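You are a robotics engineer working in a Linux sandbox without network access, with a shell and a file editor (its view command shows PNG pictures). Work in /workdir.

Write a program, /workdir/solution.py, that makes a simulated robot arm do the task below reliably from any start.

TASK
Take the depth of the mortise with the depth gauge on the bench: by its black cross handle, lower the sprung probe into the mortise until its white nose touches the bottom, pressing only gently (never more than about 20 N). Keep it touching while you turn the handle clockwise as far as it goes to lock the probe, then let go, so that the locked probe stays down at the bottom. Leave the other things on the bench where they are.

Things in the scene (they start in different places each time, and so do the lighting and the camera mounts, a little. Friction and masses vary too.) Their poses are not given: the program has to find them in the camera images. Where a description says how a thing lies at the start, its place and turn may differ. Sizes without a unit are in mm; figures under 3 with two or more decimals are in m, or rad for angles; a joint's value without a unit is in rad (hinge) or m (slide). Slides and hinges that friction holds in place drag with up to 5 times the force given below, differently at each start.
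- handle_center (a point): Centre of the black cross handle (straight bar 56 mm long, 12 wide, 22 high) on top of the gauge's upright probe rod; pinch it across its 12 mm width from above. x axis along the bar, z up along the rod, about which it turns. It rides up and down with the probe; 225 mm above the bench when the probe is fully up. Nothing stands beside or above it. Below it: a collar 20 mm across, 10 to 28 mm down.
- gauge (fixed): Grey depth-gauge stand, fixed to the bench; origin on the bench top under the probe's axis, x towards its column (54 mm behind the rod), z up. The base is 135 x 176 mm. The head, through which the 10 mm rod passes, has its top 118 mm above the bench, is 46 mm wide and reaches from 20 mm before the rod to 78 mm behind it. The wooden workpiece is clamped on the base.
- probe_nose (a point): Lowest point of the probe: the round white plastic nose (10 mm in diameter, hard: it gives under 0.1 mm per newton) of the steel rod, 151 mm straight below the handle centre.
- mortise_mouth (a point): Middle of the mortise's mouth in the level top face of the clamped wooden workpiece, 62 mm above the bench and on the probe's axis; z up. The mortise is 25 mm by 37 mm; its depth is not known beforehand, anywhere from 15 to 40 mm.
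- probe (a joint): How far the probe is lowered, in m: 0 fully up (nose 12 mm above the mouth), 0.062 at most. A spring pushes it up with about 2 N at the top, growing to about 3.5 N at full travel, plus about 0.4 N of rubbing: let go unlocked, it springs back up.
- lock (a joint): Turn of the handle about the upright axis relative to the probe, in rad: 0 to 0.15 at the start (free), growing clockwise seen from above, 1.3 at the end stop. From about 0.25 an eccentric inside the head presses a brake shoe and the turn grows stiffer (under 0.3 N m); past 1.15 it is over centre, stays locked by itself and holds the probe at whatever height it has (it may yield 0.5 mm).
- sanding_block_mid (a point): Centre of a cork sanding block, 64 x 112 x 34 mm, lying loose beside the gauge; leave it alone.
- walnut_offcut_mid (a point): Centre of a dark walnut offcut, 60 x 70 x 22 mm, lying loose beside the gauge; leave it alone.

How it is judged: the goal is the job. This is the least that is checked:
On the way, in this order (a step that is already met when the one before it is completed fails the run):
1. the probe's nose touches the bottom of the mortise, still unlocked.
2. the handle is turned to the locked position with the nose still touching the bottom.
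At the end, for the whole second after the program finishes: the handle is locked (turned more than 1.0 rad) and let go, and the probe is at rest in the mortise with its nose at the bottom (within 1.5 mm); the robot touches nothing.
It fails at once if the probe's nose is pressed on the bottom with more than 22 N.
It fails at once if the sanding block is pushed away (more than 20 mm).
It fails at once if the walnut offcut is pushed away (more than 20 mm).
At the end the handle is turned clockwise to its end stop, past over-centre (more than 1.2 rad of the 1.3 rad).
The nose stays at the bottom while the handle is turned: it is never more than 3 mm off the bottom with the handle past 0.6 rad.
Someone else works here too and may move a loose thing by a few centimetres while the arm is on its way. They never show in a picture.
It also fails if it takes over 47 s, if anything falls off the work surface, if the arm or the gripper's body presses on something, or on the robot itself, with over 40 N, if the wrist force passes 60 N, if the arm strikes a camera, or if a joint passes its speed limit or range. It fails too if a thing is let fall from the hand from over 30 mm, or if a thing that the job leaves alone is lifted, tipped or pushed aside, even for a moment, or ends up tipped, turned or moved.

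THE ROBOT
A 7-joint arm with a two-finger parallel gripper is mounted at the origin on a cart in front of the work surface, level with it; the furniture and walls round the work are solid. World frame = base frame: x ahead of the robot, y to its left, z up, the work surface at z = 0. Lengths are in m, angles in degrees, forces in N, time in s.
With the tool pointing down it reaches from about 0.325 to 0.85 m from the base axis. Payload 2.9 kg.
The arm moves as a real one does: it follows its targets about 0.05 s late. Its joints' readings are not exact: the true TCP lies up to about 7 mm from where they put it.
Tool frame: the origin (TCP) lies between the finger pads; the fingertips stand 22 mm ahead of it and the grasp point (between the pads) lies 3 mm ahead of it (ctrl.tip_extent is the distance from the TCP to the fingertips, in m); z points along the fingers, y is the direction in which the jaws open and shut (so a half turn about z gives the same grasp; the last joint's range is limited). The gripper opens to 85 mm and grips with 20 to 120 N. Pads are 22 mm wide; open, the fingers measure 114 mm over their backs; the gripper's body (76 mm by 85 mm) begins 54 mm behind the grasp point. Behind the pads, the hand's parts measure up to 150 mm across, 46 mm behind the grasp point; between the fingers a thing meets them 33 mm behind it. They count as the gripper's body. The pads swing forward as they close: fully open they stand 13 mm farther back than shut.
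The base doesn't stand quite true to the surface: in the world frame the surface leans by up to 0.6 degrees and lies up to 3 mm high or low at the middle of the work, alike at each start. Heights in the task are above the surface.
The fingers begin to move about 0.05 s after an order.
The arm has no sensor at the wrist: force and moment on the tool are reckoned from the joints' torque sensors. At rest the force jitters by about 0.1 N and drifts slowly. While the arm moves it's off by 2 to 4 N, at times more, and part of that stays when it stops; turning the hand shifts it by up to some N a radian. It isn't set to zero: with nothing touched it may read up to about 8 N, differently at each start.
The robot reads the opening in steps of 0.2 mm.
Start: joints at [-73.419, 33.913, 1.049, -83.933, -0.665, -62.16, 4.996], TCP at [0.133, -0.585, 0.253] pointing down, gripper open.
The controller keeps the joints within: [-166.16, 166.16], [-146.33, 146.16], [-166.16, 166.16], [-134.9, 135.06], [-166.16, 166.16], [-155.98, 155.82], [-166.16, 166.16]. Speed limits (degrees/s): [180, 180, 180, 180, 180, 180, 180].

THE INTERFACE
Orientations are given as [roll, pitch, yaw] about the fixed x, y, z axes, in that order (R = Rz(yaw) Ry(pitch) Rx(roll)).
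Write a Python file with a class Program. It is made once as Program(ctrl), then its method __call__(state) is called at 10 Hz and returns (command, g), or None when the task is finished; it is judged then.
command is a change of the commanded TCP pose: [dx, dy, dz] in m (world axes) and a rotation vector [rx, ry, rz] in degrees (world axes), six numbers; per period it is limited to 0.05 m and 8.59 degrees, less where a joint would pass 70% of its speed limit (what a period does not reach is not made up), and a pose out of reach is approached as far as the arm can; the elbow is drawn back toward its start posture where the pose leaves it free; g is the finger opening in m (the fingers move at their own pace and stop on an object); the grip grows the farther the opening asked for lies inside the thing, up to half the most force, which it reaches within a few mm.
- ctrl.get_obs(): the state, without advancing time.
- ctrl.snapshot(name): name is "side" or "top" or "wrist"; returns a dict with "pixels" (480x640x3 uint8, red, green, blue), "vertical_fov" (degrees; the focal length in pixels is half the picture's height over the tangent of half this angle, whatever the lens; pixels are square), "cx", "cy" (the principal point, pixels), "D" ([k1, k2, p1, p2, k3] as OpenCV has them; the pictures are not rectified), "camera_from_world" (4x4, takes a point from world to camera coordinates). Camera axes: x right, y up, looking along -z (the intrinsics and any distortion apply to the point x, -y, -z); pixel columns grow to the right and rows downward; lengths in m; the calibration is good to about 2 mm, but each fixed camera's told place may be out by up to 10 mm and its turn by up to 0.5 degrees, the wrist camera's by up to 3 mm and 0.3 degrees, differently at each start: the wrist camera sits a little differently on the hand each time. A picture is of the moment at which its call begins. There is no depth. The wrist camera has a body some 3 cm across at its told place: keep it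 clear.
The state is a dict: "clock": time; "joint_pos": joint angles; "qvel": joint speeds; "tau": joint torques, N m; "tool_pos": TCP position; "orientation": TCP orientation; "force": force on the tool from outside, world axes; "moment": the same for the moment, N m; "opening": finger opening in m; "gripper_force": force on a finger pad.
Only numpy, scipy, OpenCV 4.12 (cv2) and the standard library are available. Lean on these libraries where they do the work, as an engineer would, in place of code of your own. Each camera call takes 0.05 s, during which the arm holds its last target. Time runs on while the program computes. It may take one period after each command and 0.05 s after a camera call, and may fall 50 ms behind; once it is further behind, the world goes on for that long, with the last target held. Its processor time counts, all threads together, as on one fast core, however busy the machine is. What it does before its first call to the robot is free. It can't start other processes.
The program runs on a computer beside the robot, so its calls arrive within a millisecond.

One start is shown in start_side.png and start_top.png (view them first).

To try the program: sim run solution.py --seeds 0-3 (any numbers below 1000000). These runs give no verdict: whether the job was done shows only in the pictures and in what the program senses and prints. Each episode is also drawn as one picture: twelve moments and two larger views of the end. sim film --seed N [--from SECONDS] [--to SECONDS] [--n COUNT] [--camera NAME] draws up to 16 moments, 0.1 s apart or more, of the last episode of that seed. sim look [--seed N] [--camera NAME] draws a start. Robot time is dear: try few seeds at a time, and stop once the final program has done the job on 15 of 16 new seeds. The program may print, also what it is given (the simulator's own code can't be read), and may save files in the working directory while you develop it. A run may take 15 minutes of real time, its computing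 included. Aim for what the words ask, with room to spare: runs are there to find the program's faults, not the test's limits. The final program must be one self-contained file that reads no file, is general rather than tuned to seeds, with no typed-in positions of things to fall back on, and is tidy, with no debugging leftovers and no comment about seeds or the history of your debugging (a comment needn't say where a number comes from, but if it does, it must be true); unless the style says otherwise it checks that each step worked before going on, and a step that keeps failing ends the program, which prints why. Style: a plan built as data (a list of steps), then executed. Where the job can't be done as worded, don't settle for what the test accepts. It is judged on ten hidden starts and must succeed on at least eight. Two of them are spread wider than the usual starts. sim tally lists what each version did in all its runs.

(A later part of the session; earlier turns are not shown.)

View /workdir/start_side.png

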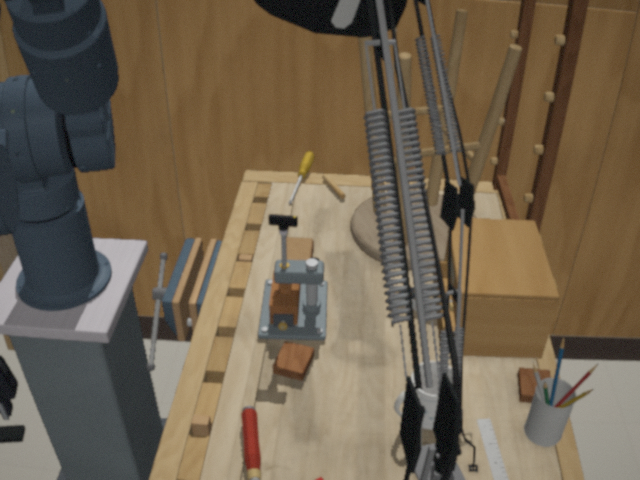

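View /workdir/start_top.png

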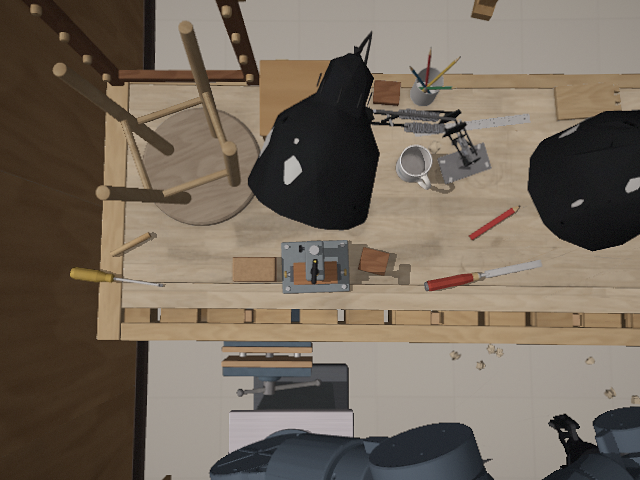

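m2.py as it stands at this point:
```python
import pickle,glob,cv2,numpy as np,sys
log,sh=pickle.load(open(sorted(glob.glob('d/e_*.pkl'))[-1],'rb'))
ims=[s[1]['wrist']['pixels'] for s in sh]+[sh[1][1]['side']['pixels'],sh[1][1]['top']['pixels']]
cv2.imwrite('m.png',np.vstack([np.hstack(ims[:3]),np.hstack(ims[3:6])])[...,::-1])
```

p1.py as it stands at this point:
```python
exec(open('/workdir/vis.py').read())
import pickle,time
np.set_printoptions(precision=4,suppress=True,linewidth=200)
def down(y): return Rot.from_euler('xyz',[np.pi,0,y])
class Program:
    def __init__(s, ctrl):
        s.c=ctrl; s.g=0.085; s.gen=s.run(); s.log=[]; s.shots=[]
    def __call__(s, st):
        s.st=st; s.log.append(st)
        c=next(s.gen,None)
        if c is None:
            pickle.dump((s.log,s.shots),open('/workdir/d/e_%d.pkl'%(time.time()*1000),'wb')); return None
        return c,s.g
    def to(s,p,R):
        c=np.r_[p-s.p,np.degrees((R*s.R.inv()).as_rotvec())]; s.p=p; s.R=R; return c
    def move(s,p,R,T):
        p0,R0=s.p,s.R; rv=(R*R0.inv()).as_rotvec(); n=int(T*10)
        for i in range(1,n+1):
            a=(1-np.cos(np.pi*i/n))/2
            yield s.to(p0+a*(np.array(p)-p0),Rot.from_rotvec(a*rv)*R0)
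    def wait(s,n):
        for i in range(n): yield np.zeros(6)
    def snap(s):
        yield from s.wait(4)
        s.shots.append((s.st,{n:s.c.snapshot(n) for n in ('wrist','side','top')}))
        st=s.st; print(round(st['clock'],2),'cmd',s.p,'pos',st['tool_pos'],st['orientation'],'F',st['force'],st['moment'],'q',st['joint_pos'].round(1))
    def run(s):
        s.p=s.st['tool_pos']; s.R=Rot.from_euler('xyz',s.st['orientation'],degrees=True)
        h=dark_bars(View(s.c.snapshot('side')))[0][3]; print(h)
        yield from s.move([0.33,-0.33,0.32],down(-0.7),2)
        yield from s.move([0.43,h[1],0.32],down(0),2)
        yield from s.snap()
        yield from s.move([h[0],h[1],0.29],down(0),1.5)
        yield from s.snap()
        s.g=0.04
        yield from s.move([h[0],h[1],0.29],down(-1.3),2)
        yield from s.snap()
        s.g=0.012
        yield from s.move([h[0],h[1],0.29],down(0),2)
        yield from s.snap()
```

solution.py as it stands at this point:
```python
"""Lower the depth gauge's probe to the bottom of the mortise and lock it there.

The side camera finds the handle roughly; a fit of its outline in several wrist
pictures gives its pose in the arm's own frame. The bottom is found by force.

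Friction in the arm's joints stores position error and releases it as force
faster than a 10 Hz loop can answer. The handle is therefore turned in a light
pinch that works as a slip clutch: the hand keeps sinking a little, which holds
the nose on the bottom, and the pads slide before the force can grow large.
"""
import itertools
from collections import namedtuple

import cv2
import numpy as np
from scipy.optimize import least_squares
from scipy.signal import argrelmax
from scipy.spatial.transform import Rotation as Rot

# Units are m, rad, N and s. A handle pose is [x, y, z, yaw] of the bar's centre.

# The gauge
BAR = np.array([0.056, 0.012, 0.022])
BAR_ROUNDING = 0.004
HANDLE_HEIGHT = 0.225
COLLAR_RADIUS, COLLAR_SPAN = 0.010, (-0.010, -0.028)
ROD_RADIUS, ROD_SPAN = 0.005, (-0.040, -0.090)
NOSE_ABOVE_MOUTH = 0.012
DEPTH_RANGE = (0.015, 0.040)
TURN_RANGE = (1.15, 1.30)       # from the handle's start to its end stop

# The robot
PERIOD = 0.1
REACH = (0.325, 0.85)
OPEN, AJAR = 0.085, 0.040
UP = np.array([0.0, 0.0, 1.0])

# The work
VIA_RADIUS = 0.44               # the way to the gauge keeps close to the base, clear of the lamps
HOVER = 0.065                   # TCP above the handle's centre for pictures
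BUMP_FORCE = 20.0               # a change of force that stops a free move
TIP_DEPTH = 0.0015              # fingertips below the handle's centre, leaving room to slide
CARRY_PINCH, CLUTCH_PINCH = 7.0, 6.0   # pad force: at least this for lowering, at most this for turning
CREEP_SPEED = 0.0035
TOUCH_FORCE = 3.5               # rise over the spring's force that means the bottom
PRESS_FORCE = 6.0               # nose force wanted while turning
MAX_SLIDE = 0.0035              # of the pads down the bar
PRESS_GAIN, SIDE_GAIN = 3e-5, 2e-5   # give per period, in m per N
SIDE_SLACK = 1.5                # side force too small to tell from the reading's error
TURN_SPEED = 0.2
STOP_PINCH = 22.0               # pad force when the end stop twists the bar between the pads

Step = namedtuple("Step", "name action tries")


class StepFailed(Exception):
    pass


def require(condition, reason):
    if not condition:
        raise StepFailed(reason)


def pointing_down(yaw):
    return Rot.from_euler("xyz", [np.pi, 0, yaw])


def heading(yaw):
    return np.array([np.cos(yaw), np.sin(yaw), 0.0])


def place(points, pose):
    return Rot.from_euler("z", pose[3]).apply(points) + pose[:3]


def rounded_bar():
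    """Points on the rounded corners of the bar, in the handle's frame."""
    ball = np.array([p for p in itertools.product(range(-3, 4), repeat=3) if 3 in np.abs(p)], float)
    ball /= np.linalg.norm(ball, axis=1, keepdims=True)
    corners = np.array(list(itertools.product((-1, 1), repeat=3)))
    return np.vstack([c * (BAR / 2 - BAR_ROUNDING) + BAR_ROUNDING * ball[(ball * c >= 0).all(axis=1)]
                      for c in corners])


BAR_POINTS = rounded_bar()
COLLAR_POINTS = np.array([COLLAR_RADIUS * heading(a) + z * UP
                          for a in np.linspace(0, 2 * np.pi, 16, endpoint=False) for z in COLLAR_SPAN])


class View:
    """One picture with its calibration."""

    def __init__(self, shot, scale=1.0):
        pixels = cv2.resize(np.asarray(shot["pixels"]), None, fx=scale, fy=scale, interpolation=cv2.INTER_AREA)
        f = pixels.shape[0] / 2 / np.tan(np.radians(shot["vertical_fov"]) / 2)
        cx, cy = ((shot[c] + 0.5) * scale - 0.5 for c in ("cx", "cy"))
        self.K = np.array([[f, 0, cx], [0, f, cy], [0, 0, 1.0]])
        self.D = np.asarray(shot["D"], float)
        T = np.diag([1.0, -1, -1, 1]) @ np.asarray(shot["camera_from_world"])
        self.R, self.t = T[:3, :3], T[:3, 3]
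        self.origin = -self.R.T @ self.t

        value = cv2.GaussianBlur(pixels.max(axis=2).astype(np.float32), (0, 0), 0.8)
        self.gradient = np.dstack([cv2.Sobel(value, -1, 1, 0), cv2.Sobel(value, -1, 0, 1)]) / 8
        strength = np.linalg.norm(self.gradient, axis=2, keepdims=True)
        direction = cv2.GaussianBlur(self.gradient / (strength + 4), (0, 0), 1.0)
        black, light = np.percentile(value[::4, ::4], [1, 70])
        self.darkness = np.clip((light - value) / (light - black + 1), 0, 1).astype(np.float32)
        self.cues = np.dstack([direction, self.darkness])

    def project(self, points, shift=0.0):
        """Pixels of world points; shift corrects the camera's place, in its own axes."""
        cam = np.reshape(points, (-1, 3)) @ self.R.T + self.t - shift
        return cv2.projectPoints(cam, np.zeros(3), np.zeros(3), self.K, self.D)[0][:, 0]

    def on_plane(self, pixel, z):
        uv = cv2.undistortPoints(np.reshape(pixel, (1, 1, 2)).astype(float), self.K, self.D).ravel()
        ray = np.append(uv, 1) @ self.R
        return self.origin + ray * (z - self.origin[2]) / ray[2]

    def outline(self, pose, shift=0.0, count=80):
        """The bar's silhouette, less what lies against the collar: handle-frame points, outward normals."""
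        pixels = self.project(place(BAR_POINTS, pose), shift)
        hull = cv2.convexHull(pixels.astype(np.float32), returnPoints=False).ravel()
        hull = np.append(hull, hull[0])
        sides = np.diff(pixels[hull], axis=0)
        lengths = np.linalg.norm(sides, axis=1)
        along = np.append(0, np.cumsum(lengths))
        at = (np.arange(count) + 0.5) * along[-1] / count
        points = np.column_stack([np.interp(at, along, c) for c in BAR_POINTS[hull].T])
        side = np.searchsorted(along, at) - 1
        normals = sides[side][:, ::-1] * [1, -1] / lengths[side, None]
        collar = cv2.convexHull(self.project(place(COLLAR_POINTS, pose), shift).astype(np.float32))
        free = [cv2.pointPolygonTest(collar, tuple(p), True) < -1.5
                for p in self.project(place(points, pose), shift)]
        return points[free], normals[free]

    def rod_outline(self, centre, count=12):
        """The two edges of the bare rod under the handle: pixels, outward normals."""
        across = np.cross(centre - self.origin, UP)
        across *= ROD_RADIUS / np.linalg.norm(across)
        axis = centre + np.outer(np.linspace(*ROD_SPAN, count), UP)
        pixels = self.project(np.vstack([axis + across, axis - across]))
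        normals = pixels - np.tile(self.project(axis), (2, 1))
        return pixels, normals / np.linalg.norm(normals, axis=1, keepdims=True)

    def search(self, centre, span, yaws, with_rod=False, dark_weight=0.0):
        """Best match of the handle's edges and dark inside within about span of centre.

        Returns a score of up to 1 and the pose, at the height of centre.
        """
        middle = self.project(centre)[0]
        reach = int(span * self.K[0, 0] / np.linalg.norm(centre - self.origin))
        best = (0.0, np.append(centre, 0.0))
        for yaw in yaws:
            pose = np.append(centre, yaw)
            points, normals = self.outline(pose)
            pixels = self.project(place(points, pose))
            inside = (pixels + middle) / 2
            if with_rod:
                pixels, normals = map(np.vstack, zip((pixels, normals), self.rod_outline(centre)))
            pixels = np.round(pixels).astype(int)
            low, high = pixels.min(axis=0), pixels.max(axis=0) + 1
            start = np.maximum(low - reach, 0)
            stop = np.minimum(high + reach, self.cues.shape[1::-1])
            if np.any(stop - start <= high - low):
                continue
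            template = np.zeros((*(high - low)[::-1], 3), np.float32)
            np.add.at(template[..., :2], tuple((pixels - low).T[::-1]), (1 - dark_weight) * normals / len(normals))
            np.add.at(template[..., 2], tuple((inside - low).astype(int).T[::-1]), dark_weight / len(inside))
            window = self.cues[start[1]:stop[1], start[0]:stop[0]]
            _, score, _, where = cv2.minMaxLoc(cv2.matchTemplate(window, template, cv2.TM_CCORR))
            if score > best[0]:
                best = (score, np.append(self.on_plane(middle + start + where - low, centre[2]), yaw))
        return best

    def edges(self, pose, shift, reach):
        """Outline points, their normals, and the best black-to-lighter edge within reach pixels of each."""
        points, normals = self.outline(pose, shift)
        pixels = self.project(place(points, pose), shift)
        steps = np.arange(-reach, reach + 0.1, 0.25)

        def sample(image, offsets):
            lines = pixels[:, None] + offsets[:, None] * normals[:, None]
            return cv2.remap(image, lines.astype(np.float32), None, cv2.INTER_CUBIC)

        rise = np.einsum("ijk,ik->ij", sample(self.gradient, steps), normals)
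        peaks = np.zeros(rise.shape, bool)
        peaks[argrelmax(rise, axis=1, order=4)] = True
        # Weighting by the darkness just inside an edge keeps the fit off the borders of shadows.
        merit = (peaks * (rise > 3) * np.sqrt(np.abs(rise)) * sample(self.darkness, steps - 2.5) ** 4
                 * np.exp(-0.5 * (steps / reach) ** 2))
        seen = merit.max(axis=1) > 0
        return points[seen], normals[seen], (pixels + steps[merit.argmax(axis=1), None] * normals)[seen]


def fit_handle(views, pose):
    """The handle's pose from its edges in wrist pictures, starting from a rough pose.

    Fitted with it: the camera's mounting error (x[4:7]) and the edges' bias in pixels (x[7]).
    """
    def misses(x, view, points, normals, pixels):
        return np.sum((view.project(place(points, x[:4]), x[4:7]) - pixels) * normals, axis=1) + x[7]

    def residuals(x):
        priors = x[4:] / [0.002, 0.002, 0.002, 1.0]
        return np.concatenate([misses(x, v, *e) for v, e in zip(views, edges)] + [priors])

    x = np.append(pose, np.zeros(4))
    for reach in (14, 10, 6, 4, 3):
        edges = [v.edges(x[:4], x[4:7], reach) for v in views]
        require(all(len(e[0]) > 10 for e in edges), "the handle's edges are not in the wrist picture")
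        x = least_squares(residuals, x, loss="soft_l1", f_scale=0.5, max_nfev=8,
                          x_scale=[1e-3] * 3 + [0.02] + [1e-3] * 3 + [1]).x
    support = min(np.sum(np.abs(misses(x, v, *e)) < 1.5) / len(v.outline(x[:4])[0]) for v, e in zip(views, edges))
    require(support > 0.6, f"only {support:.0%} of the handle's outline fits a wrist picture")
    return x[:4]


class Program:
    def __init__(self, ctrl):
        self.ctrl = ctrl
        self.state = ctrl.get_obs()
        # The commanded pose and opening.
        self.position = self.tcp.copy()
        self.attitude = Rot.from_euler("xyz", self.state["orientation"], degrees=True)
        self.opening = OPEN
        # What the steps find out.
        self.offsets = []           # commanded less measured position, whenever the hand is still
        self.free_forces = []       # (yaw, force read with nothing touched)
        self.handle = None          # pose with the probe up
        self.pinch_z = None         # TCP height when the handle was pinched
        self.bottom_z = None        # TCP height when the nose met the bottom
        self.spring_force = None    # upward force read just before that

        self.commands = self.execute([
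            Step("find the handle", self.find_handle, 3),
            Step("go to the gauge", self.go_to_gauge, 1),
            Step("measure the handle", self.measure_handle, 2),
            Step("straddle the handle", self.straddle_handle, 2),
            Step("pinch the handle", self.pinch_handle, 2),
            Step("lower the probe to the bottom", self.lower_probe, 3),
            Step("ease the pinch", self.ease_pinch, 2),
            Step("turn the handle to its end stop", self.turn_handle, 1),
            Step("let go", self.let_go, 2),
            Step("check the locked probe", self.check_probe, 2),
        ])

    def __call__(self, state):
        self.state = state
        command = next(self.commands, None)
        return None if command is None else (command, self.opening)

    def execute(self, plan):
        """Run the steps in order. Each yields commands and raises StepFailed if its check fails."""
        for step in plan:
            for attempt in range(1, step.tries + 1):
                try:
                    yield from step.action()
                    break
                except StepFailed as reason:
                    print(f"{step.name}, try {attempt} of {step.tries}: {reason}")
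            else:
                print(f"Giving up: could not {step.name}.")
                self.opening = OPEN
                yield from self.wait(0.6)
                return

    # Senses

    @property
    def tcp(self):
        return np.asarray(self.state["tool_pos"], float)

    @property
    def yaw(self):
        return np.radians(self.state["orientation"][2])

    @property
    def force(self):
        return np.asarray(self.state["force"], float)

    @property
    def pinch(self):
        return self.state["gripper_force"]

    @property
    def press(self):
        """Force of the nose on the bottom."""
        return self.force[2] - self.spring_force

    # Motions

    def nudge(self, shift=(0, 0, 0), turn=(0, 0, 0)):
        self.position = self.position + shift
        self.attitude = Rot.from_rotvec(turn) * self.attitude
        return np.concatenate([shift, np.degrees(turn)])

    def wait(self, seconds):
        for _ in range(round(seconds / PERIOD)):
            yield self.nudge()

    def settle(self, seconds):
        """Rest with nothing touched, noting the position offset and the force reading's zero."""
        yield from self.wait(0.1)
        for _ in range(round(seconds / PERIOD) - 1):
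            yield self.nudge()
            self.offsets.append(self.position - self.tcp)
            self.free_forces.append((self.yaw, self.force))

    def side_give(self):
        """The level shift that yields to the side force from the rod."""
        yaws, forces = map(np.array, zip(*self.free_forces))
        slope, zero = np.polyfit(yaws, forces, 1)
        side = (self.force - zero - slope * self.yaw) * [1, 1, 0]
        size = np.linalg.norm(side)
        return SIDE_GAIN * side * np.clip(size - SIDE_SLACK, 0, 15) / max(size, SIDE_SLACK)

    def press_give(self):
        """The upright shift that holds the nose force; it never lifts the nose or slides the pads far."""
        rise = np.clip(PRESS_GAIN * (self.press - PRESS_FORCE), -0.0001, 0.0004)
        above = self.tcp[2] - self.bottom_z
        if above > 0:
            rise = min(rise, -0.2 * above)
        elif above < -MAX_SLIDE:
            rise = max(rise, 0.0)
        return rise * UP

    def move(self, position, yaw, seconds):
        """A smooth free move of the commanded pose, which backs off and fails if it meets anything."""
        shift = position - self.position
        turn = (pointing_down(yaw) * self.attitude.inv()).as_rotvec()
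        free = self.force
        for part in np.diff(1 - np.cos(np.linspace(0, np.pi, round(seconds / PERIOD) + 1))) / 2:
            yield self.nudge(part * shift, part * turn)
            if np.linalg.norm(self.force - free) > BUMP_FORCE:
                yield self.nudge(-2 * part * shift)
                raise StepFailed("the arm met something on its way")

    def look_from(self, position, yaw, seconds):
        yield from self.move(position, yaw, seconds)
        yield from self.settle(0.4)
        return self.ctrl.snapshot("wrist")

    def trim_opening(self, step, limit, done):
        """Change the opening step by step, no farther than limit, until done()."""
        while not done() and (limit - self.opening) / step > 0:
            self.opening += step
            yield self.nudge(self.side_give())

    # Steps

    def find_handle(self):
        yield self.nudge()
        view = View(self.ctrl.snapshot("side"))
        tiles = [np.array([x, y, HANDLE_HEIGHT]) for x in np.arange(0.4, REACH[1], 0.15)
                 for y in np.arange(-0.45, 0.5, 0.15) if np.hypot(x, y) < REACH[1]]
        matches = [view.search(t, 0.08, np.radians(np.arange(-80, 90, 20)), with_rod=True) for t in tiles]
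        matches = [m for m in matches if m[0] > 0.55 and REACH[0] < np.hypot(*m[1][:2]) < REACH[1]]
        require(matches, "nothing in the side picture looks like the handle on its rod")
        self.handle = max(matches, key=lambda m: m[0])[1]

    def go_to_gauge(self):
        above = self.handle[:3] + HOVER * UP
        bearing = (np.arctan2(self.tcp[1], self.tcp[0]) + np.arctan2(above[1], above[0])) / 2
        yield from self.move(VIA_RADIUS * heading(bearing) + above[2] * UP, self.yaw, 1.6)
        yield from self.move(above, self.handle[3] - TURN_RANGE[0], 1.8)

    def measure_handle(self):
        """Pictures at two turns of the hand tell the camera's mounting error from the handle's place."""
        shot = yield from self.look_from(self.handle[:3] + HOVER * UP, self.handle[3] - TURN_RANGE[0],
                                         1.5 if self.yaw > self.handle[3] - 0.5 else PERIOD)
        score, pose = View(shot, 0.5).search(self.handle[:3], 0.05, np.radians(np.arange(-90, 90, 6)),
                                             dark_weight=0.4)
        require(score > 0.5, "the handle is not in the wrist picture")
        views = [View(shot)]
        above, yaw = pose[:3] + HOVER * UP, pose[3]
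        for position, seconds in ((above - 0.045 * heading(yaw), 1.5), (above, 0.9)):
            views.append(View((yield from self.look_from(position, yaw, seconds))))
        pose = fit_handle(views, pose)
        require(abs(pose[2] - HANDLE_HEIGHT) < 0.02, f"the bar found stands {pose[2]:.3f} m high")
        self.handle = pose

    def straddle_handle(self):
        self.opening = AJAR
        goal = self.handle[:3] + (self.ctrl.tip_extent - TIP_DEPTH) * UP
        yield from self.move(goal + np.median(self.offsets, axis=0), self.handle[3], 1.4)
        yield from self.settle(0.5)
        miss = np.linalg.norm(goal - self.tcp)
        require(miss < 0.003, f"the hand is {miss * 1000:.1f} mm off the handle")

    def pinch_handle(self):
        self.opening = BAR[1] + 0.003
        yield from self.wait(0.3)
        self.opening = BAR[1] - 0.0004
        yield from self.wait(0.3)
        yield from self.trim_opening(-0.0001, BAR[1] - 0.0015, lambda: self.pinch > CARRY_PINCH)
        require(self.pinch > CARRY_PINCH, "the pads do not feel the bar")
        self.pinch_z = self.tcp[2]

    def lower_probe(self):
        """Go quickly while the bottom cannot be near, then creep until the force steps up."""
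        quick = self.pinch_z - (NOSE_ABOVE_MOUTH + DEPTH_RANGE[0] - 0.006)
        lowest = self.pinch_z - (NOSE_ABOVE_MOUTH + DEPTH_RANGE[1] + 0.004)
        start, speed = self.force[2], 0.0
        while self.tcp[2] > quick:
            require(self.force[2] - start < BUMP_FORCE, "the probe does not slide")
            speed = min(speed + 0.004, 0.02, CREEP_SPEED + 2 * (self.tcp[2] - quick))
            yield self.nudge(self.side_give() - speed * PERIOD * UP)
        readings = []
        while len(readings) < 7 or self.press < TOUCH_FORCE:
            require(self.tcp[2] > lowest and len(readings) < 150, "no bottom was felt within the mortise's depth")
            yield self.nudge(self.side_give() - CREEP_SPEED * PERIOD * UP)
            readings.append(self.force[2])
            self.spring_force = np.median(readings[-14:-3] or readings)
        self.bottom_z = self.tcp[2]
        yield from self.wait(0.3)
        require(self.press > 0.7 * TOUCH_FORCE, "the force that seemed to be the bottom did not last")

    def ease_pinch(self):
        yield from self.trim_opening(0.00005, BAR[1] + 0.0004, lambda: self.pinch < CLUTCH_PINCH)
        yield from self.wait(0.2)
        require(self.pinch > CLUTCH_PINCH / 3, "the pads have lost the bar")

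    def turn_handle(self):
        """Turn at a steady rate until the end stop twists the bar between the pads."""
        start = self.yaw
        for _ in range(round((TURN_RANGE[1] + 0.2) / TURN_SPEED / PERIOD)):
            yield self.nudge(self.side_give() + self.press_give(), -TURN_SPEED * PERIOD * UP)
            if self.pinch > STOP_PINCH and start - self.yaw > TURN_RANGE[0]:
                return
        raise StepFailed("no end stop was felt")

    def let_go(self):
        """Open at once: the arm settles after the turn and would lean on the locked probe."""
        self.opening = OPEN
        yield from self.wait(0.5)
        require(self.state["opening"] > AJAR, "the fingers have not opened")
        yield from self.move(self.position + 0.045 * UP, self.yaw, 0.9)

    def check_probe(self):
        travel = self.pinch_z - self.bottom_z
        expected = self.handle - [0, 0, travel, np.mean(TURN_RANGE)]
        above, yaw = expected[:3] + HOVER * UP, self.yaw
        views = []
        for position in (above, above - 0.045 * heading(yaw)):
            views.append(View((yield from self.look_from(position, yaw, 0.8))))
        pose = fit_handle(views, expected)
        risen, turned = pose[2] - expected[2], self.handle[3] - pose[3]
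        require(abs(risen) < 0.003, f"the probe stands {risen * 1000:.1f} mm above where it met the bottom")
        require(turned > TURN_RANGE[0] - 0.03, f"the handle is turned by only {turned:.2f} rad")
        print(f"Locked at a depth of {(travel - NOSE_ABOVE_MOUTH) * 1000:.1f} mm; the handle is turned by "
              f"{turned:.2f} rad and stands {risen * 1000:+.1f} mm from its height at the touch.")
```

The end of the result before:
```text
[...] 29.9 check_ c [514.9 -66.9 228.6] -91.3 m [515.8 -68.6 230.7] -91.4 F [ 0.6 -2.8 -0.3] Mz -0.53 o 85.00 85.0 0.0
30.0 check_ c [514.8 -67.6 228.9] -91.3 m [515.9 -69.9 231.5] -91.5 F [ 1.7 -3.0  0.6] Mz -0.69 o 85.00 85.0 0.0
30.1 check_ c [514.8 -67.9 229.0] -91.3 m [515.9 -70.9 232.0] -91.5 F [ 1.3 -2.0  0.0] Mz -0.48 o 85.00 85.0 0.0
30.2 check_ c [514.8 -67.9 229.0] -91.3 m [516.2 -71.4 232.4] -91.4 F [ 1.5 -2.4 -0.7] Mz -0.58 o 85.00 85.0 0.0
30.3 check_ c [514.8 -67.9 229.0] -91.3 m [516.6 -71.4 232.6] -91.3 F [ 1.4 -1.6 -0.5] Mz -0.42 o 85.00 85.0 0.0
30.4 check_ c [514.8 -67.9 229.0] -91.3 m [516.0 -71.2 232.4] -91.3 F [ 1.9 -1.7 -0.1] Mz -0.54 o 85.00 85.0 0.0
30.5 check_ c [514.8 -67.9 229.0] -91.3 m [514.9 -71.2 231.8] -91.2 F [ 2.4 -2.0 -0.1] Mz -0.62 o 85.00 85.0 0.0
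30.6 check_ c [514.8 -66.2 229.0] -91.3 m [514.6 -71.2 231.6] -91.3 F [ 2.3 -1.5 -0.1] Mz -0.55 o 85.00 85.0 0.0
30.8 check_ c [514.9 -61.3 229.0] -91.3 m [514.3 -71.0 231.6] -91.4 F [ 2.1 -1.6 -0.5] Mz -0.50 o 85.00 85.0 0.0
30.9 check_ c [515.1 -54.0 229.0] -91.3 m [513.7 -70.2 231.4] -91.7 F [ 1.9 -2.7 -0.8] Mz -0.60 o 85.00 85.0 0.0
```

```bash
cd /workdir; sed -i 's/^CARRY_PINCH, CLUTCH_PINCH = 7.0, 6.0/CARRY_PINCH, CLUTCH_PINCH = 7.5, 7.0/; s/^SIDE_SLACK = 1.5/SIDE_SLACK = 2.5/' solution.py; cat solution.py wrap.py > dev.py; sim run dev.py --seeds 0-4
```

```text
seed 0: ran (29.56 s, 0.56 s of it while the program computed)
  peaks (forces smoothed over 0.04 s; joint_speed as a share of its limit): {'wrist_N': 16.44, 'joint_speed': 0.34}
  printed:
    Locked at a depth of 25.1 mm; the handle is turned by 1.30 rad and stands +0.8 mm from its height at the touch.
    handle [ 0.5531 -0.1125  0.2172 -0.3914] lower max 7.3 turn press min/med/max 2.6 6.6 11.0 pinch med 8.9 max 23.1 sink 2.0 hand turn 1.323
seed 1: ran (29.51 s, 0.61 s of it while the program computed)
  peaks (forces smoothed over 0.04 s; joint_speed as a share of its limit): {'wrist_N': 13.46, 'joint_speed': 0.33}
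  printed:
    straddle the handle, try 1 of 2: the hand is 3.3 mm off the handle
    Locked at a depth of 19.5 mm; the handle is turned by 1.19 rad and stands +1.0 mm from its height at the touch.
    handle [0.5549 0.0018 0.2178 0.2459] lower max 5.3 turn press min/med/max 3.2 6.6 10.2 pinch med 7.4 max 25.6 sink 2.1 hand turn 1.222
seed 2: stopped at 4.38 s: the arm or the gripper's body pressed on something with over 40 N (arm wrist2 on lamp_b_c7) (4.38 s, 0.47 s of it while the program computed)
  peaks (forces smoothed over 0.04 s; joint_speed as a share of its limit): {'wrist_N': 1.94, 'joint_speed': 0.21}
seed 3: ran (30.47 s, 0.67 s of it while the program computed)
  peaks (forces smoothed over 0.04 s; joint_speed as a share of its limit): {'wrist_N': 13.34, 'joint_speed': 0.41}
  printed:
    Locked at a depth of 28.2 mm; the handle is turned by 1.30 rad and stands +0.4 mm from its height at the touch.
    handle [ 0.508  -0.0361  0.219   0.0633] lower max 5.8 turn press min/med/max 3.9 6.0 9.5 pinch med 7.5 max 22.0 sink 2.8 hand turn 1.323
seed 4: ran (31.77 s, 0.57 s of it while the program computed)
  peaks (forces smoothed over 0.04 s; joint_speed as a share of its limit): {'wrist_N': 14.65, 'joint_speed': 0.33}
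  printed:
    Locked at a depth of 34.6 mm; the handle is turned by 1.23 rad and stands +1.1 mm from its height at the touch.
    handle [ 0.4903  0.0131  0.215  -0.069 ] lower max 7.8 turn press min/med/max 4.6 6.1 10.0 pinch med 8.3 max 27.5 sink 2.1 hand turn 1.262
seed 0 drawn, picture: /workdir/pics/film_23_0.png
seed 1 drawn, picture: /workdir/pics/film_23_1.png
seed 2 drawn, picture: /workdir/pics/film_23_2.png
seed 3 drawn, picture: /workdir/pics/film_23_3.png
seed 4 drawn, picture: /workdir/pics/film_23_4.png
5 run
```

View /workdir/pics/film_23_2.png

```bash
cd /workdir; sim film --seed 2 --from 3.4 --to 4.4 --n 4 --camera top; sim look --seed 2 --camera foo
```

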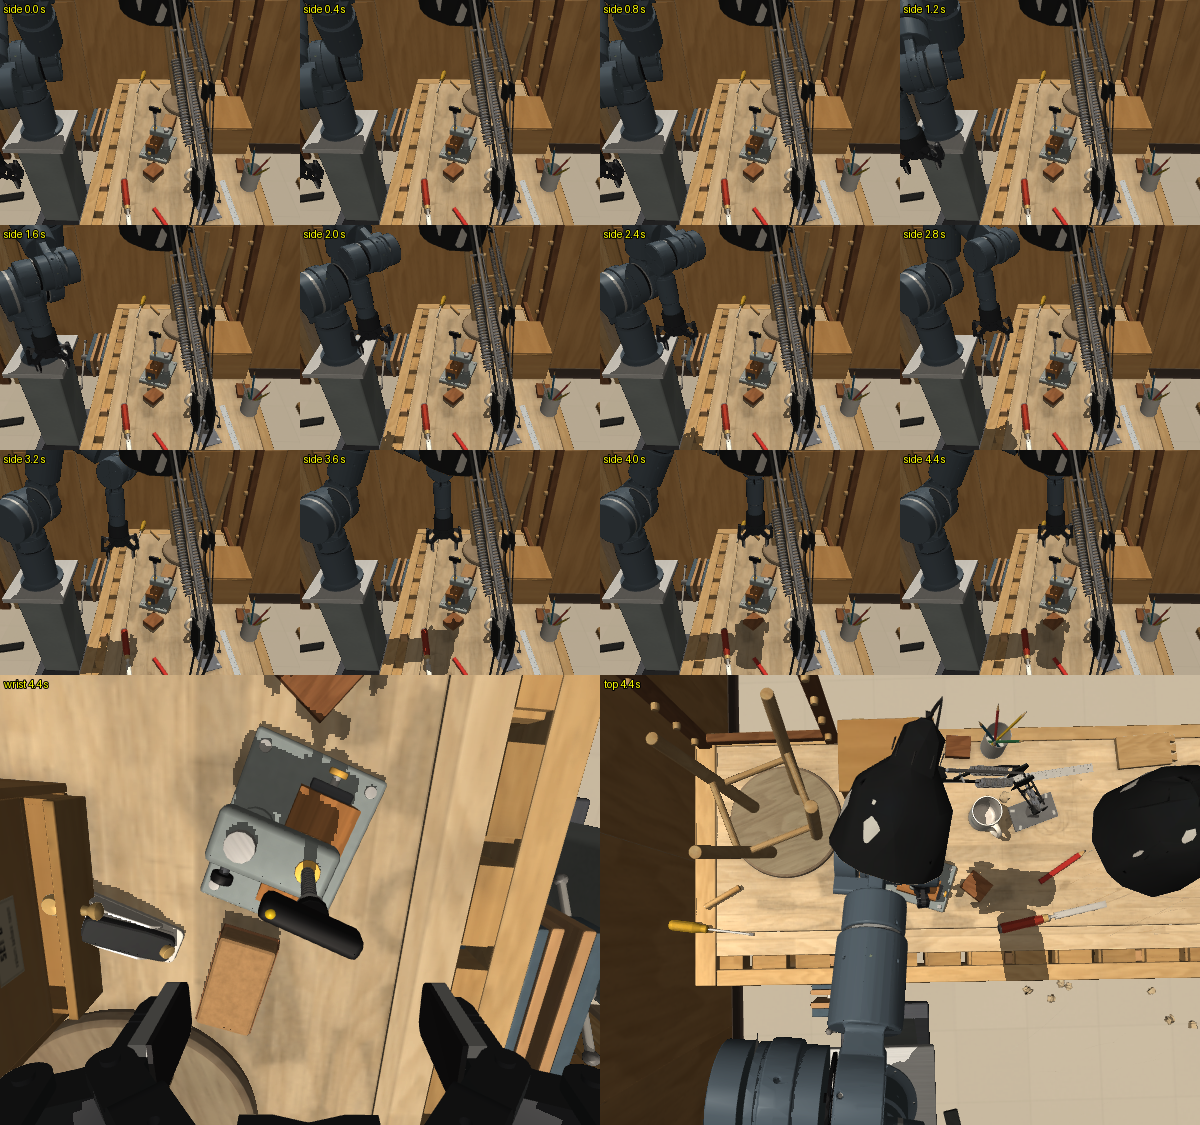

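```text
picture: /workdir/pics/part_0_2.png
refused: cameras: side, top, wrist
```

```bash
cd /workdir; python3 - <<'E'
s=open('p1.py').read()
a=s.index("        h=dark_bars")
s=s[:a]+'''        def aim(p,t):
            z=np.array(t)-p; z/=np.linalg.norm(z); r=Rot.align_vectors([z],[[0,0,-1]])[0]
            return r*down(-0.2+np.arctan2(z[1],z[0]))
        L=[0.62,-0.08,0.85]
        for p,T in (([0.22,-0.52,0.45],0),([0.30,-0.50,0.56],3),([0.36,-0.40,0.60],2),([0.42,-0.42,0.50],2)):
            p=np.array(p)
            yield from s.move(p,aim(p,L) if T else down(-0.3),T or 2)
            if T: yield from s.snap()
'''
open('p2.py','w').write(s)
E
sim run p2.py --seeds 2; cat > m2.py <<'E'
import pickle,glob,cv2,numpy as np,sys
log,sh=pickle.load(open(sorted(glob.glob('d/e_*.pkl'))[-1],'rb'))
ims=[s[1]['wrist']['pixels'] for s in sh]
cv2.imwrite('m.png',np.hstack(ims)[...,::-1])
E
python3 m2.py
```

View /workdir/m.png

```text
seed 2: ran (11.95 s)
  peaks (forces smoothed over 0.04 s; joint_speed as a share of its limit): {'wrist_N': 1.21, 'joint_speed': 0.25}
  printed:
    5.4 cmd [ 0.3  -0.5   0.56] pos [ 0.2988 -0.5031  0.5634] [ -19.3795  -58.8564 -104.9875] F [-4.3124 -0.1182 -1.9673] [-0.511   0.711  -0.2846] q [-108.9   59.3   54.6  -63.5   70.7 -116.3  -78.8]
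    7.95 cmd [ 0.36 -0.4   0.6 ] pos [ 0.3599 -0.4032  0.6024] [ -18.1155  -56.559  -107.8463] F [-4.3318 -0.8548 -3.2756] [-0.4217  0.7795 -0.3156] q [-109.8   49.1   57.1  -85.3   75.4 -106.5  -93.1]
    10.5 cmd [ 0.42 -0.42  0.5 ] pos [ 0.4198 -0.4217  0.5034] [ -12.2983  -46.9127 -103.4805] F [-3.8348 -1.2406 -4.1204] [-0.4277  0.7142 -0.2689] q [ -99.2   68.9   60.2  -74.2   69.2 -107.9  -90.3]
seed 2 drawn, picture: /workdir/pics/film_24_2.png
1 run
```

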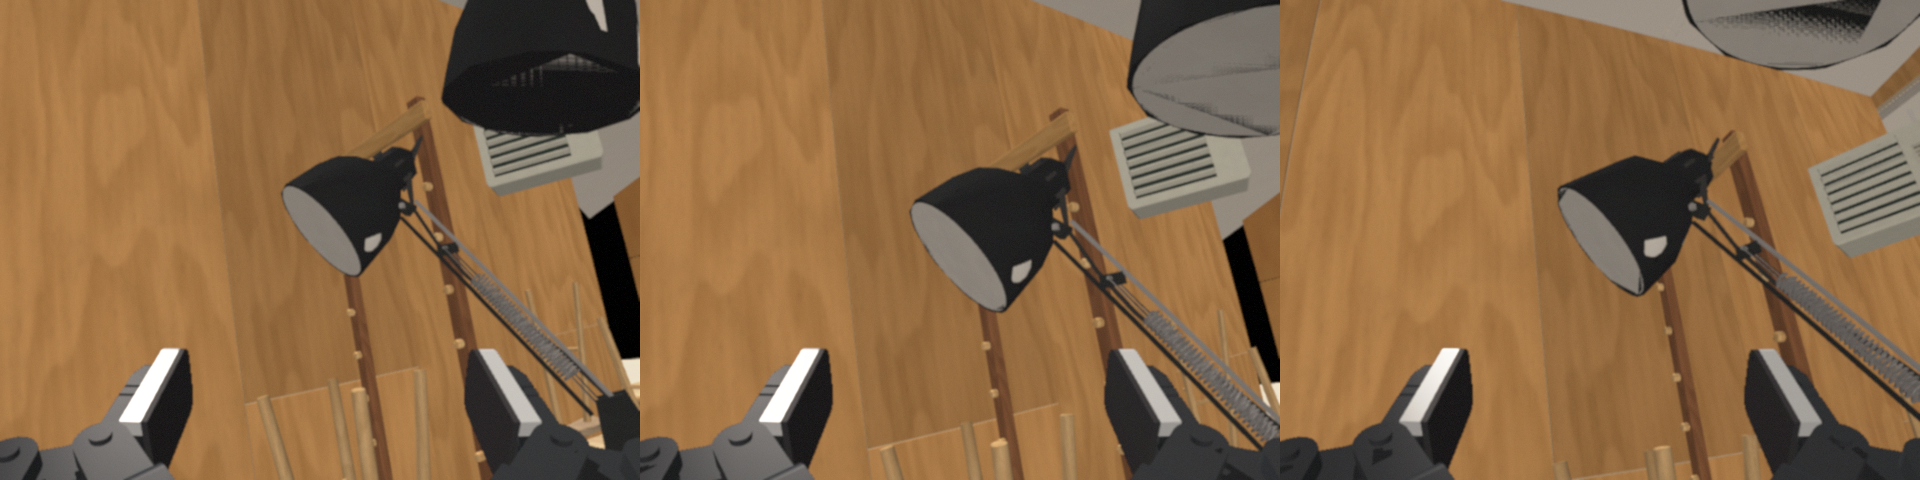

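```bash
cd /workdir; cat > lamp.py <<'E'
import pickle,glob,cv2,numpy as np
from solution import *
np.set_printoptions(precision=3,suppress=True,linewidth=200)
log,sh=pickle.load(open(sorted(glob.glob('d/e_*.pkl'))[-1],'rb'))
V=[View(s[1]['wrist']) for s in sh]
def rim(x,n=200):
    r=Rot.from_euler('xy',x[3:5]); a=np.linspace(0,2*np.pi,n)
    return x[:3]+r.apply(np.c_[np.cos(a),np.sin(a),0*a]*x[5])
from scipy.spatial import cKDTree
for seeds,x0 in ((((320,230),(318,258),(320,240)),[.6,-.05,.75,0,.7,.08]),((None,(570,80),(480,30)),[.6,-.42,.75,0,0,.08])):
  C=[]
  for s,sd in zip(sh,seeds):
    if sd is None: C.append(None); continue
    im=s[1]['wrist']['pixels'].astype(int); m=((im.max(2)-im.min(2)<28)&(im.max(2)>75)).astype(np.uint8)
    m=cv2.morphologyEx(m,cv2.MORPH_OPEN,np.ones((3,3)))
    n,l=cv2.connectedComponents(m,connectivity=4); c=cv2.convexHull(np.argwhere(l==l[sd[1],sd[0]])[:,::-1].astype(np.int32))[:,0]
    C.append(c[(c[:,0]<637)&(c[:,1]>2)])
  r=least_squares(lambda x:np.concatenate([cKDTree(v.project(rim(x,1000))).query(c)[0] for v,c in zip(V,C) if c is not None]),x0,loss='soft_l1')
  print(r.x,np.median(r.fun)); print(rim(r.x,13))
# wrist housing in the side picture of an earlier run
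log,s2=pickle.load(open(sorted(glob.glob('d/e_*.pkl'))[0],'rb'))
st,d=s2[0]; print(st['tool_pos'],st['joint_pos'])
ims=[]
for n in ('top','side'):
    v=View(d[n]); im=d[n]['pixels'].copy(); w=st['tool_pos']+[0,0,.337]
    for dy in (-.1,-.05,0,.05,.1):
      for dx in (-.05,0,.05):
        cv2.circle(im,tuple(v.project(w+[dx,dy,0])[0].round().astype(int)),1,(255,0,0),-1)
    ims.append(im)
cv2.imwrite('m.png',cv2.resize(np.hstack([ims[0][200:480,160:440],ims[1][:280,100:380]]),None,fx=3,fy=3,interpolation=cv2.INTER_CUBIC)[...,::-1])
E
python3 lamp.py
```

View /workdir/m.png

```text
[ 0.599 -0.064  0.733  0.313  0.973  0.08 ] 0.4889665459065583
[[ 0.644 -0.064  0.666]
 [ 0.648 -0.026  0.682]
 [ 0.639  0.002  0.712]
 [ 0.62   0.013  0.747]
 [ 0.594  0.002  0.778]
 [ 0.57  -0.026  0.797]
 [ 0.554 -0.064  0.799]
 [ 0.55  -0.102  0.783]
 [ 0.559 -0.13   0.754]
 [ 0.579 -0.14   0.719]
 [ 0.604 -0.13   0.688]
 [ 0.628 -0.102  0.668]
 [ 0.644 -0.064  0.666]]
[ 0.603 -0.359  0.635 -0.004  0.013  0.306] 10.14746115997593
[[ 0.91  -0.359  0.631]
 [ 0.869 -0.205  0.631]
 [ 0.756 -0.093  0.632]
 [ 0.603 -0.052  0.634]
 [ 0.45  -0.093  0.636]
 [ 0.338 -0.205  0.638]
 [ 0.297 -0.359  0.639]
 [ 0.338 -0.512  0.639]
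 [ 0.45  -0.624  0.638]
 [ 0.603 -0.665  0.636]
 [ 0.756 -0.624  0.634]
 [ 0.869 -0.512  0.632]
 [ 0.91  -0.359  0.631]]
[ 0.43  -0.07   0.323] [  -7.411   10.747    5.409 -107.628   -1.515  -61.277   -1.479]
```

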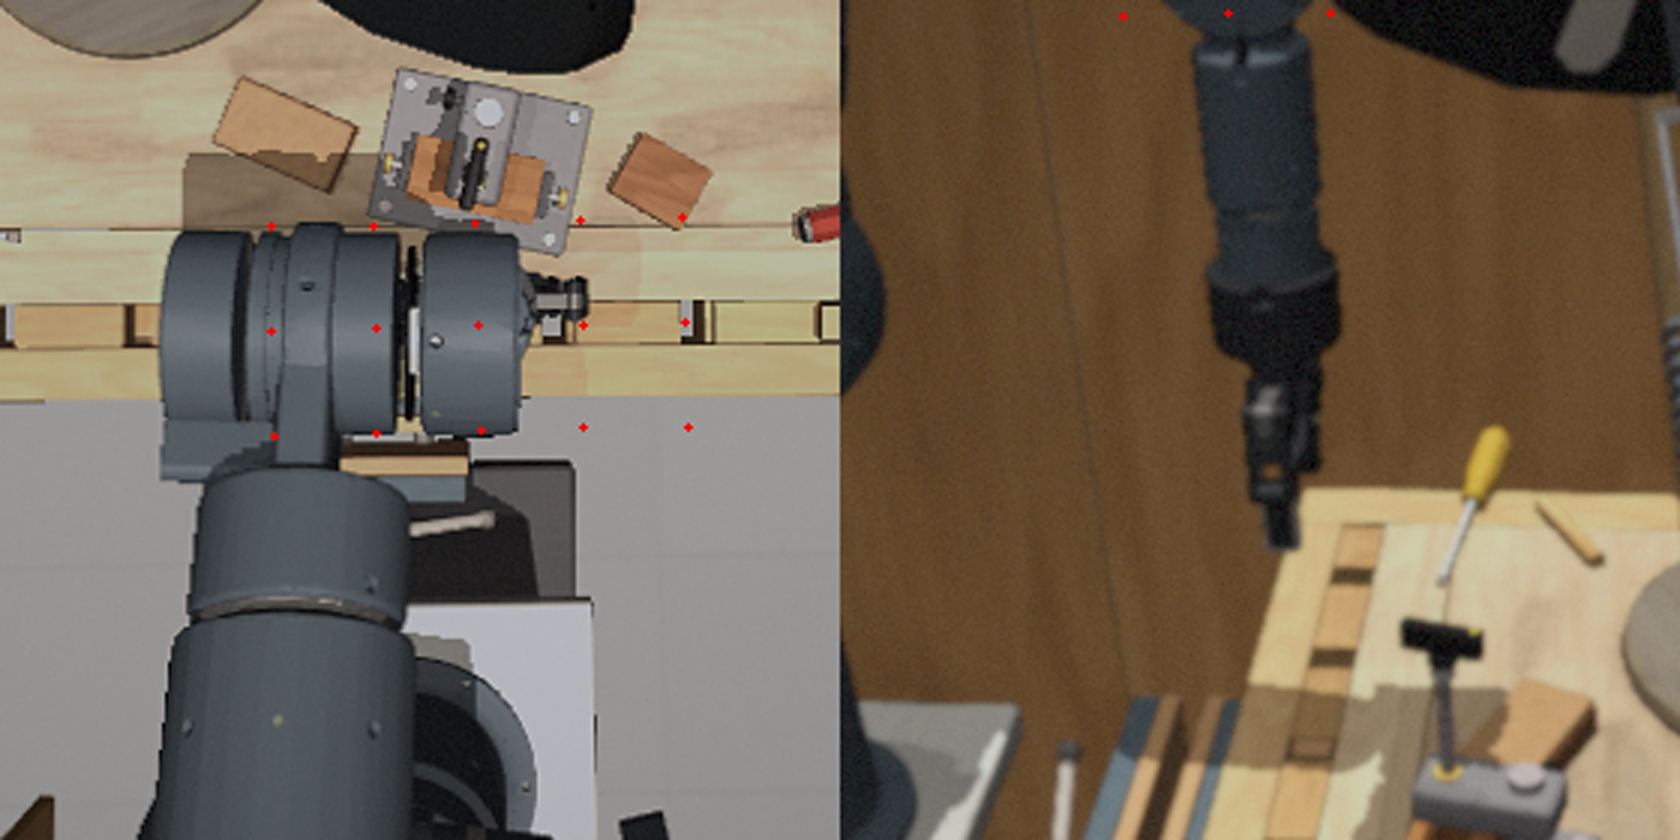

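```bash
cd /workdir; cat > st.py <<'E'
import pickle,glob,cv2,numpy as np
from solution import *
np.set_printoptions(precision=3,suppress=True,linewidth=200)
d=pickle.load(open(sorted(glob.glob('d/s_*.pkl'))[0],'rb'))
S,T=View(d['side']),View(d['top'])
im=np.hstack([d['side']['pixels'],d['top']['pixels']])
cv2.imwrite('m.png',cv2.resize(im,None,fx=1.5,fy=1.5,interpolation=cv2.INTER_CUBIC)[...,::-1])
E
python3 st.py
```

View /workdir/m.png

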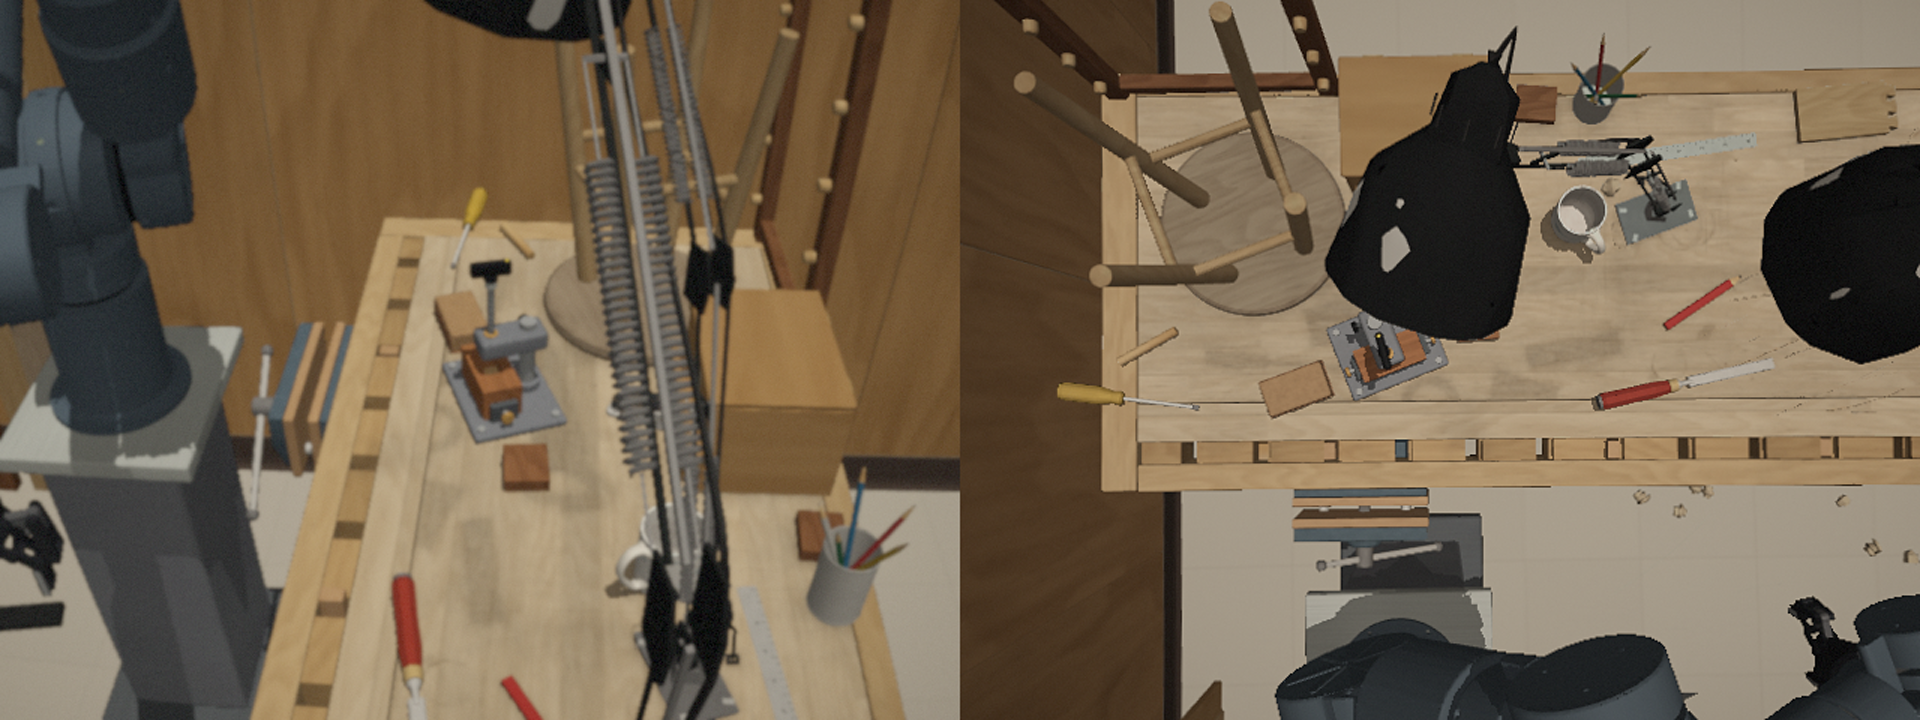

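```bash
cd /workdir; python3 - <<'E'
s=open('solution.py').read()
def rep(a,b):
    global s
    assert s.count(a)==1,a
    s=s.replace(a,b)
rep('''VIA_RADIUS = 0.44               # the way to the gauge keeps close to the base, clear of the lamps
HOVER = 0.065                   # TCP above the handle's centre for pictures
''','''# Lamps hang over the bench, so the arm's wrist stays near the base or as low as the handle allows.
VIA_RADIUS = 0.44
LEAN, LEAN_HOVER, LEAN_BACK = 0.2, 0.05, 0.03   # first look: hand leaning, TCP above and short of the handle
HOVER = 0.033                   # TCP of the upright hand above the raised handle's centre
''')
rep('''def pointing_down(yaw):
    return Rot.from_euler("xyz", [np.pi, 0, yaw])
''','''def pointing_down(yaw):
    return Rot.from_euler("xyz", [np.pi, 0, yaw])
''')
rep("def move(self, position, yaw, seconds)","def move(self, position, attitude, seconds)")
rep("(pointing_down(yaw) * self.attitude.inv())","(attitude * self.attitude.inv())")
rep('''    def look_from(self, position, yaw, seconds):
        yield from self.move(position, yaw, seconds)''','''    def look_from(self, position, attitude, seconds):
        yield from self.move(position, attitude, seconds)''')
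a=s.index("    def go_to_gauge"); b=s.index("    def straddle_handle")
s=s[:a]+'''    def leave_start(self):
        bearing = (np.arctan2(self.tcp[1], self.tcp[0]) + np.arctan2(self.handle[1], self.handle[0])) / 2
        via = VIA_RADIUS * heading(bearing) + (HANDLE_HEIGHT + LEAN_HOVER) * UP
        yield from self.move(via, pointing_down(bearing), 1.6)

    def sight_handle(self):
        outward = heading(np.arctan2(self.handle[1], self.handle[0]))
        leaning = Rot.from_rotvec(LEAN * np.cross(outward, UP)) * pointing_down(self.handle[3])
        shot = yield from self.look_from(self.handle[:3] + LEAN_HOVER * UP - LEAN_BACK * outward, leaning, 1.7)
        score, pose = View(shot, 0.5).search(self.handle[:3], 0.045, np.radians(np.arange(-90, 90, 6)),
                                             dark_weight=0.4)
        require(score > 0.5, "the handle is not in the wrist picture")
        self.first_view = View(shot)
        self.handle = fit_handle([self.first_view], pose)

    def measure_handle(self):
        """Pictures at two turns of the hand tell the camera's mounting error from the handle's place."""
        self.free_forces.clear()
        views = [self.first_view]
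        for yaw in (self.handle[3] - TURN_RANGE[0], self.handle[3]):
            views.append(View((yield from self.look_from(self.handle[:3] + HOVER * UP, pointing_down(yaw), 1.4))))
        self.handle = fit_handle(views, self.handle)

'''+s[b:]
rep('''            Step("go to the gauge", self.go_to_gauge, 1),
''','''            Step("swing towards the gauge", self.leave_start, 1),
            Step("sight the handle", self.sight_handle, 2),
''')
rep('''        self.pinch_z = None  ''','''        self.first_view = None      # wrist picture from the leaning hand
        self.pinch_z = None  ''')
rep('''        self.handle = fit_handle([self.first_view], pose)
''','''        pose = fit_handle([self.first_view], pose)
        require(abs(pose[2] - HANDLE_HEIGHT) < 0.02, f"the bar found stands {pose[2]:.3f} m high")
        self.handle = pose
''')
rep("axis=0), self.handle[3], 1.4)","axis=0), pointing_down(self.handle[3]), 0.9)")
rep("require(miss < 0.003,","require(miss < 0.004,")
rep("self.move(self.position + 0.045 * UP, self.yaw, 0.9)","self.move(self.handle[:3] + HOVER * UP, self.attitude, 1.2)")
rep('''        above, yaw = expected[:3] + HOVER * UP, self.yaw
        views = []
        for position in (above, above - 0.045 * heading(yaw)):
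            views.append(View((yield from self.look_from(position, yaw, 0.8))))
''','''        above = self.handle[:3] + HOVER * UP
        views = []
        for position in (above - 0.045 * heading(self.yaw), above):
            views.append(View((yield from self.look_from(position, self.attitude, 0.8))))
''')
open('solution.py','w').write(s)
E
cat >> wrap.py <<'E'
_ff=fit_handle
def fit_handle(v,p):
    r=_ff(v,p); print(' fit',len(v),r,'from',p); return r
E
cat solution.py wrap.py > dev.py; sim run dev.py --seeds 2-2;  sim run dev.py --seeds 9-11
```

```text
seed 2: ran (31.87 s, 0.37 s of it while the program computed)
  peaks (forces smoothed over 0.04 s; joint_speed as a share of its limit): {'wrist_N': 14.49, 'joint_speed': 0.37}
  printed:
     fit 1 [ 0.5893 -0.1313  0.214  -0.3828] from [ 0.5907 -0.1316  0.225  -0.4189]
     fit 3 [ 0.5928 -0.1316  0.2174 -0.3833] from [ 0.5893 -0.1313  0.214  -0.3828]
     fit 2 [ 0.5922 -0.1285  0.1692 -1.6302] from [ 0.5928 -0.1316  0.17   -1.6083]
    Locked at a depth of 35.4 mm; the handle is turned by 1.25 rad and stands -0.8 mm from its height at the touch.
    handle [ 0.5928 -0.1316  0.2174 -0.3833] lower max 5.2 turn press min/med/max 2.5 6.6 10.3 pinch med 7.4 max 26.6 sink 1.7 hand turn 1.280
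seed 2 drawn, picture: /workdir/pics/film_25_2.png
1 run
seed 9: ran (27.4 s, 0.5 s of it while the program computed)
  peaks (forces smoothed over 0.04 s; joint_speed as a share of its limit): {'wrist_N': 14.14, 'joint_speed': 0.37}
  printed:
     fit 1 [ 0.5634 -0.0218  0.2171  0.1778] from [ 0.5632 -0.0223  0.225   0.2094]
     fit 3 [ 0.5642 -0.0203  0.2193  0.1782] from [ 0.5634 -0.0218  0.2171  0.1778]
     fit 2 [ 0.5626 -0.0207  0.188  -1.0797] from [ 0.5642 -0.0203  0.1886 -1.0468]
    Locked at a depth of 18.7 mm; the handle is turned by 1.26 rad and stands -0.6 mm from its height at the touch.
    handle [ 0.5642 -0.0203  0.2193  0.1782] lower max 8.8 turn press min/med/max 3.4 6.5 10.1 pinch med 7.1 max 28.3 sink 2.3 hand turn 1.300
seed 10: ran (31.94 s, 0.64 s of it while the program computed)
  peaks (forces smoothed over 0.04 s; joint_speed as a share of its limit): {'wrist_N': 13.16, 'joint_speed': 0.37}
  printed:
     fit 1 [ 0.5215 -0.0799  0.2144 -0.3147] from [ 0.5222 -0.0808  0.225  -0.3142]
     fit 3 [ 0.523  -0.0826  0.2208 -0.315 ] from [ 0.5215 -0.0799  0.2144 -0.3147]
     fit 2 [ 0.5252 -0.0801  0.1814 -1.5799] from [ 0.523  -0.0826  0.1858 -1.54  ]
    check the locked probe, try 1 of 2: the probe stands -4.4 mm above where it met the bottom
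     fit 2 [ 0.5252 -0.0799  0.1809 -1.5793] from [ 0.523  -0.0826  0.1858 -1.54  ]
    check the locked probe, try 2 of 2: the probe stands -4.9 mm above where it met the bottom
    Giving up: could not check the locked probe.
    handle [ 0.523  -0.0826  0.2208 -0.315 ] lower max 7.3 turn press min/med/max 3.2 6.3 9.6 pinch med 7.7 max 24.0 sink 2.9 hand turn 1.301
seed 11: ran (32.56 s, 0.66 s of it while the program computed)
  peaks (forces smoothed over 0.04 s; joint_speed as a share of its limit): {'wrist_N': 14.09, 'joint_speed': 0.41}
  printed:
     fit 1 [ 0.5728 -0.1542  0.2135 -0.5273] from [ 0.5748 -0.1554  0.225  -0.5236]
     fit 3 [ 0.5764 -0.1541  0.217  -0.5286] from [ 0.5728 -0.1542  0.2135 -0.5273]
     fit 2 [ 0.5755 -0.1504  0.1652 -1.6797] from [ 0.5764 -0.1541  0.1666 -1.7536]
    Locked at a depth of 38.4 mm; the handle is turned by 1.15 rad and stands -1.5 mm from its height at the touch.
    handle [ 0.5764 -0.1541  0.217  -0.5286] lower max 5.4 turn press min/med/max 3.3 6.8 10.4 pinch med 7.4 max 25.3 sink 1.5 hand turn 1.182
seed 9 drawn, picture: /workdir/pics/film_28_9.png
seed 10 drawn, picture: /workdir/pics/film_28_10.png
seed 11 drawn, picture: /workdir/pics/film_28_11.png
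3 run
```

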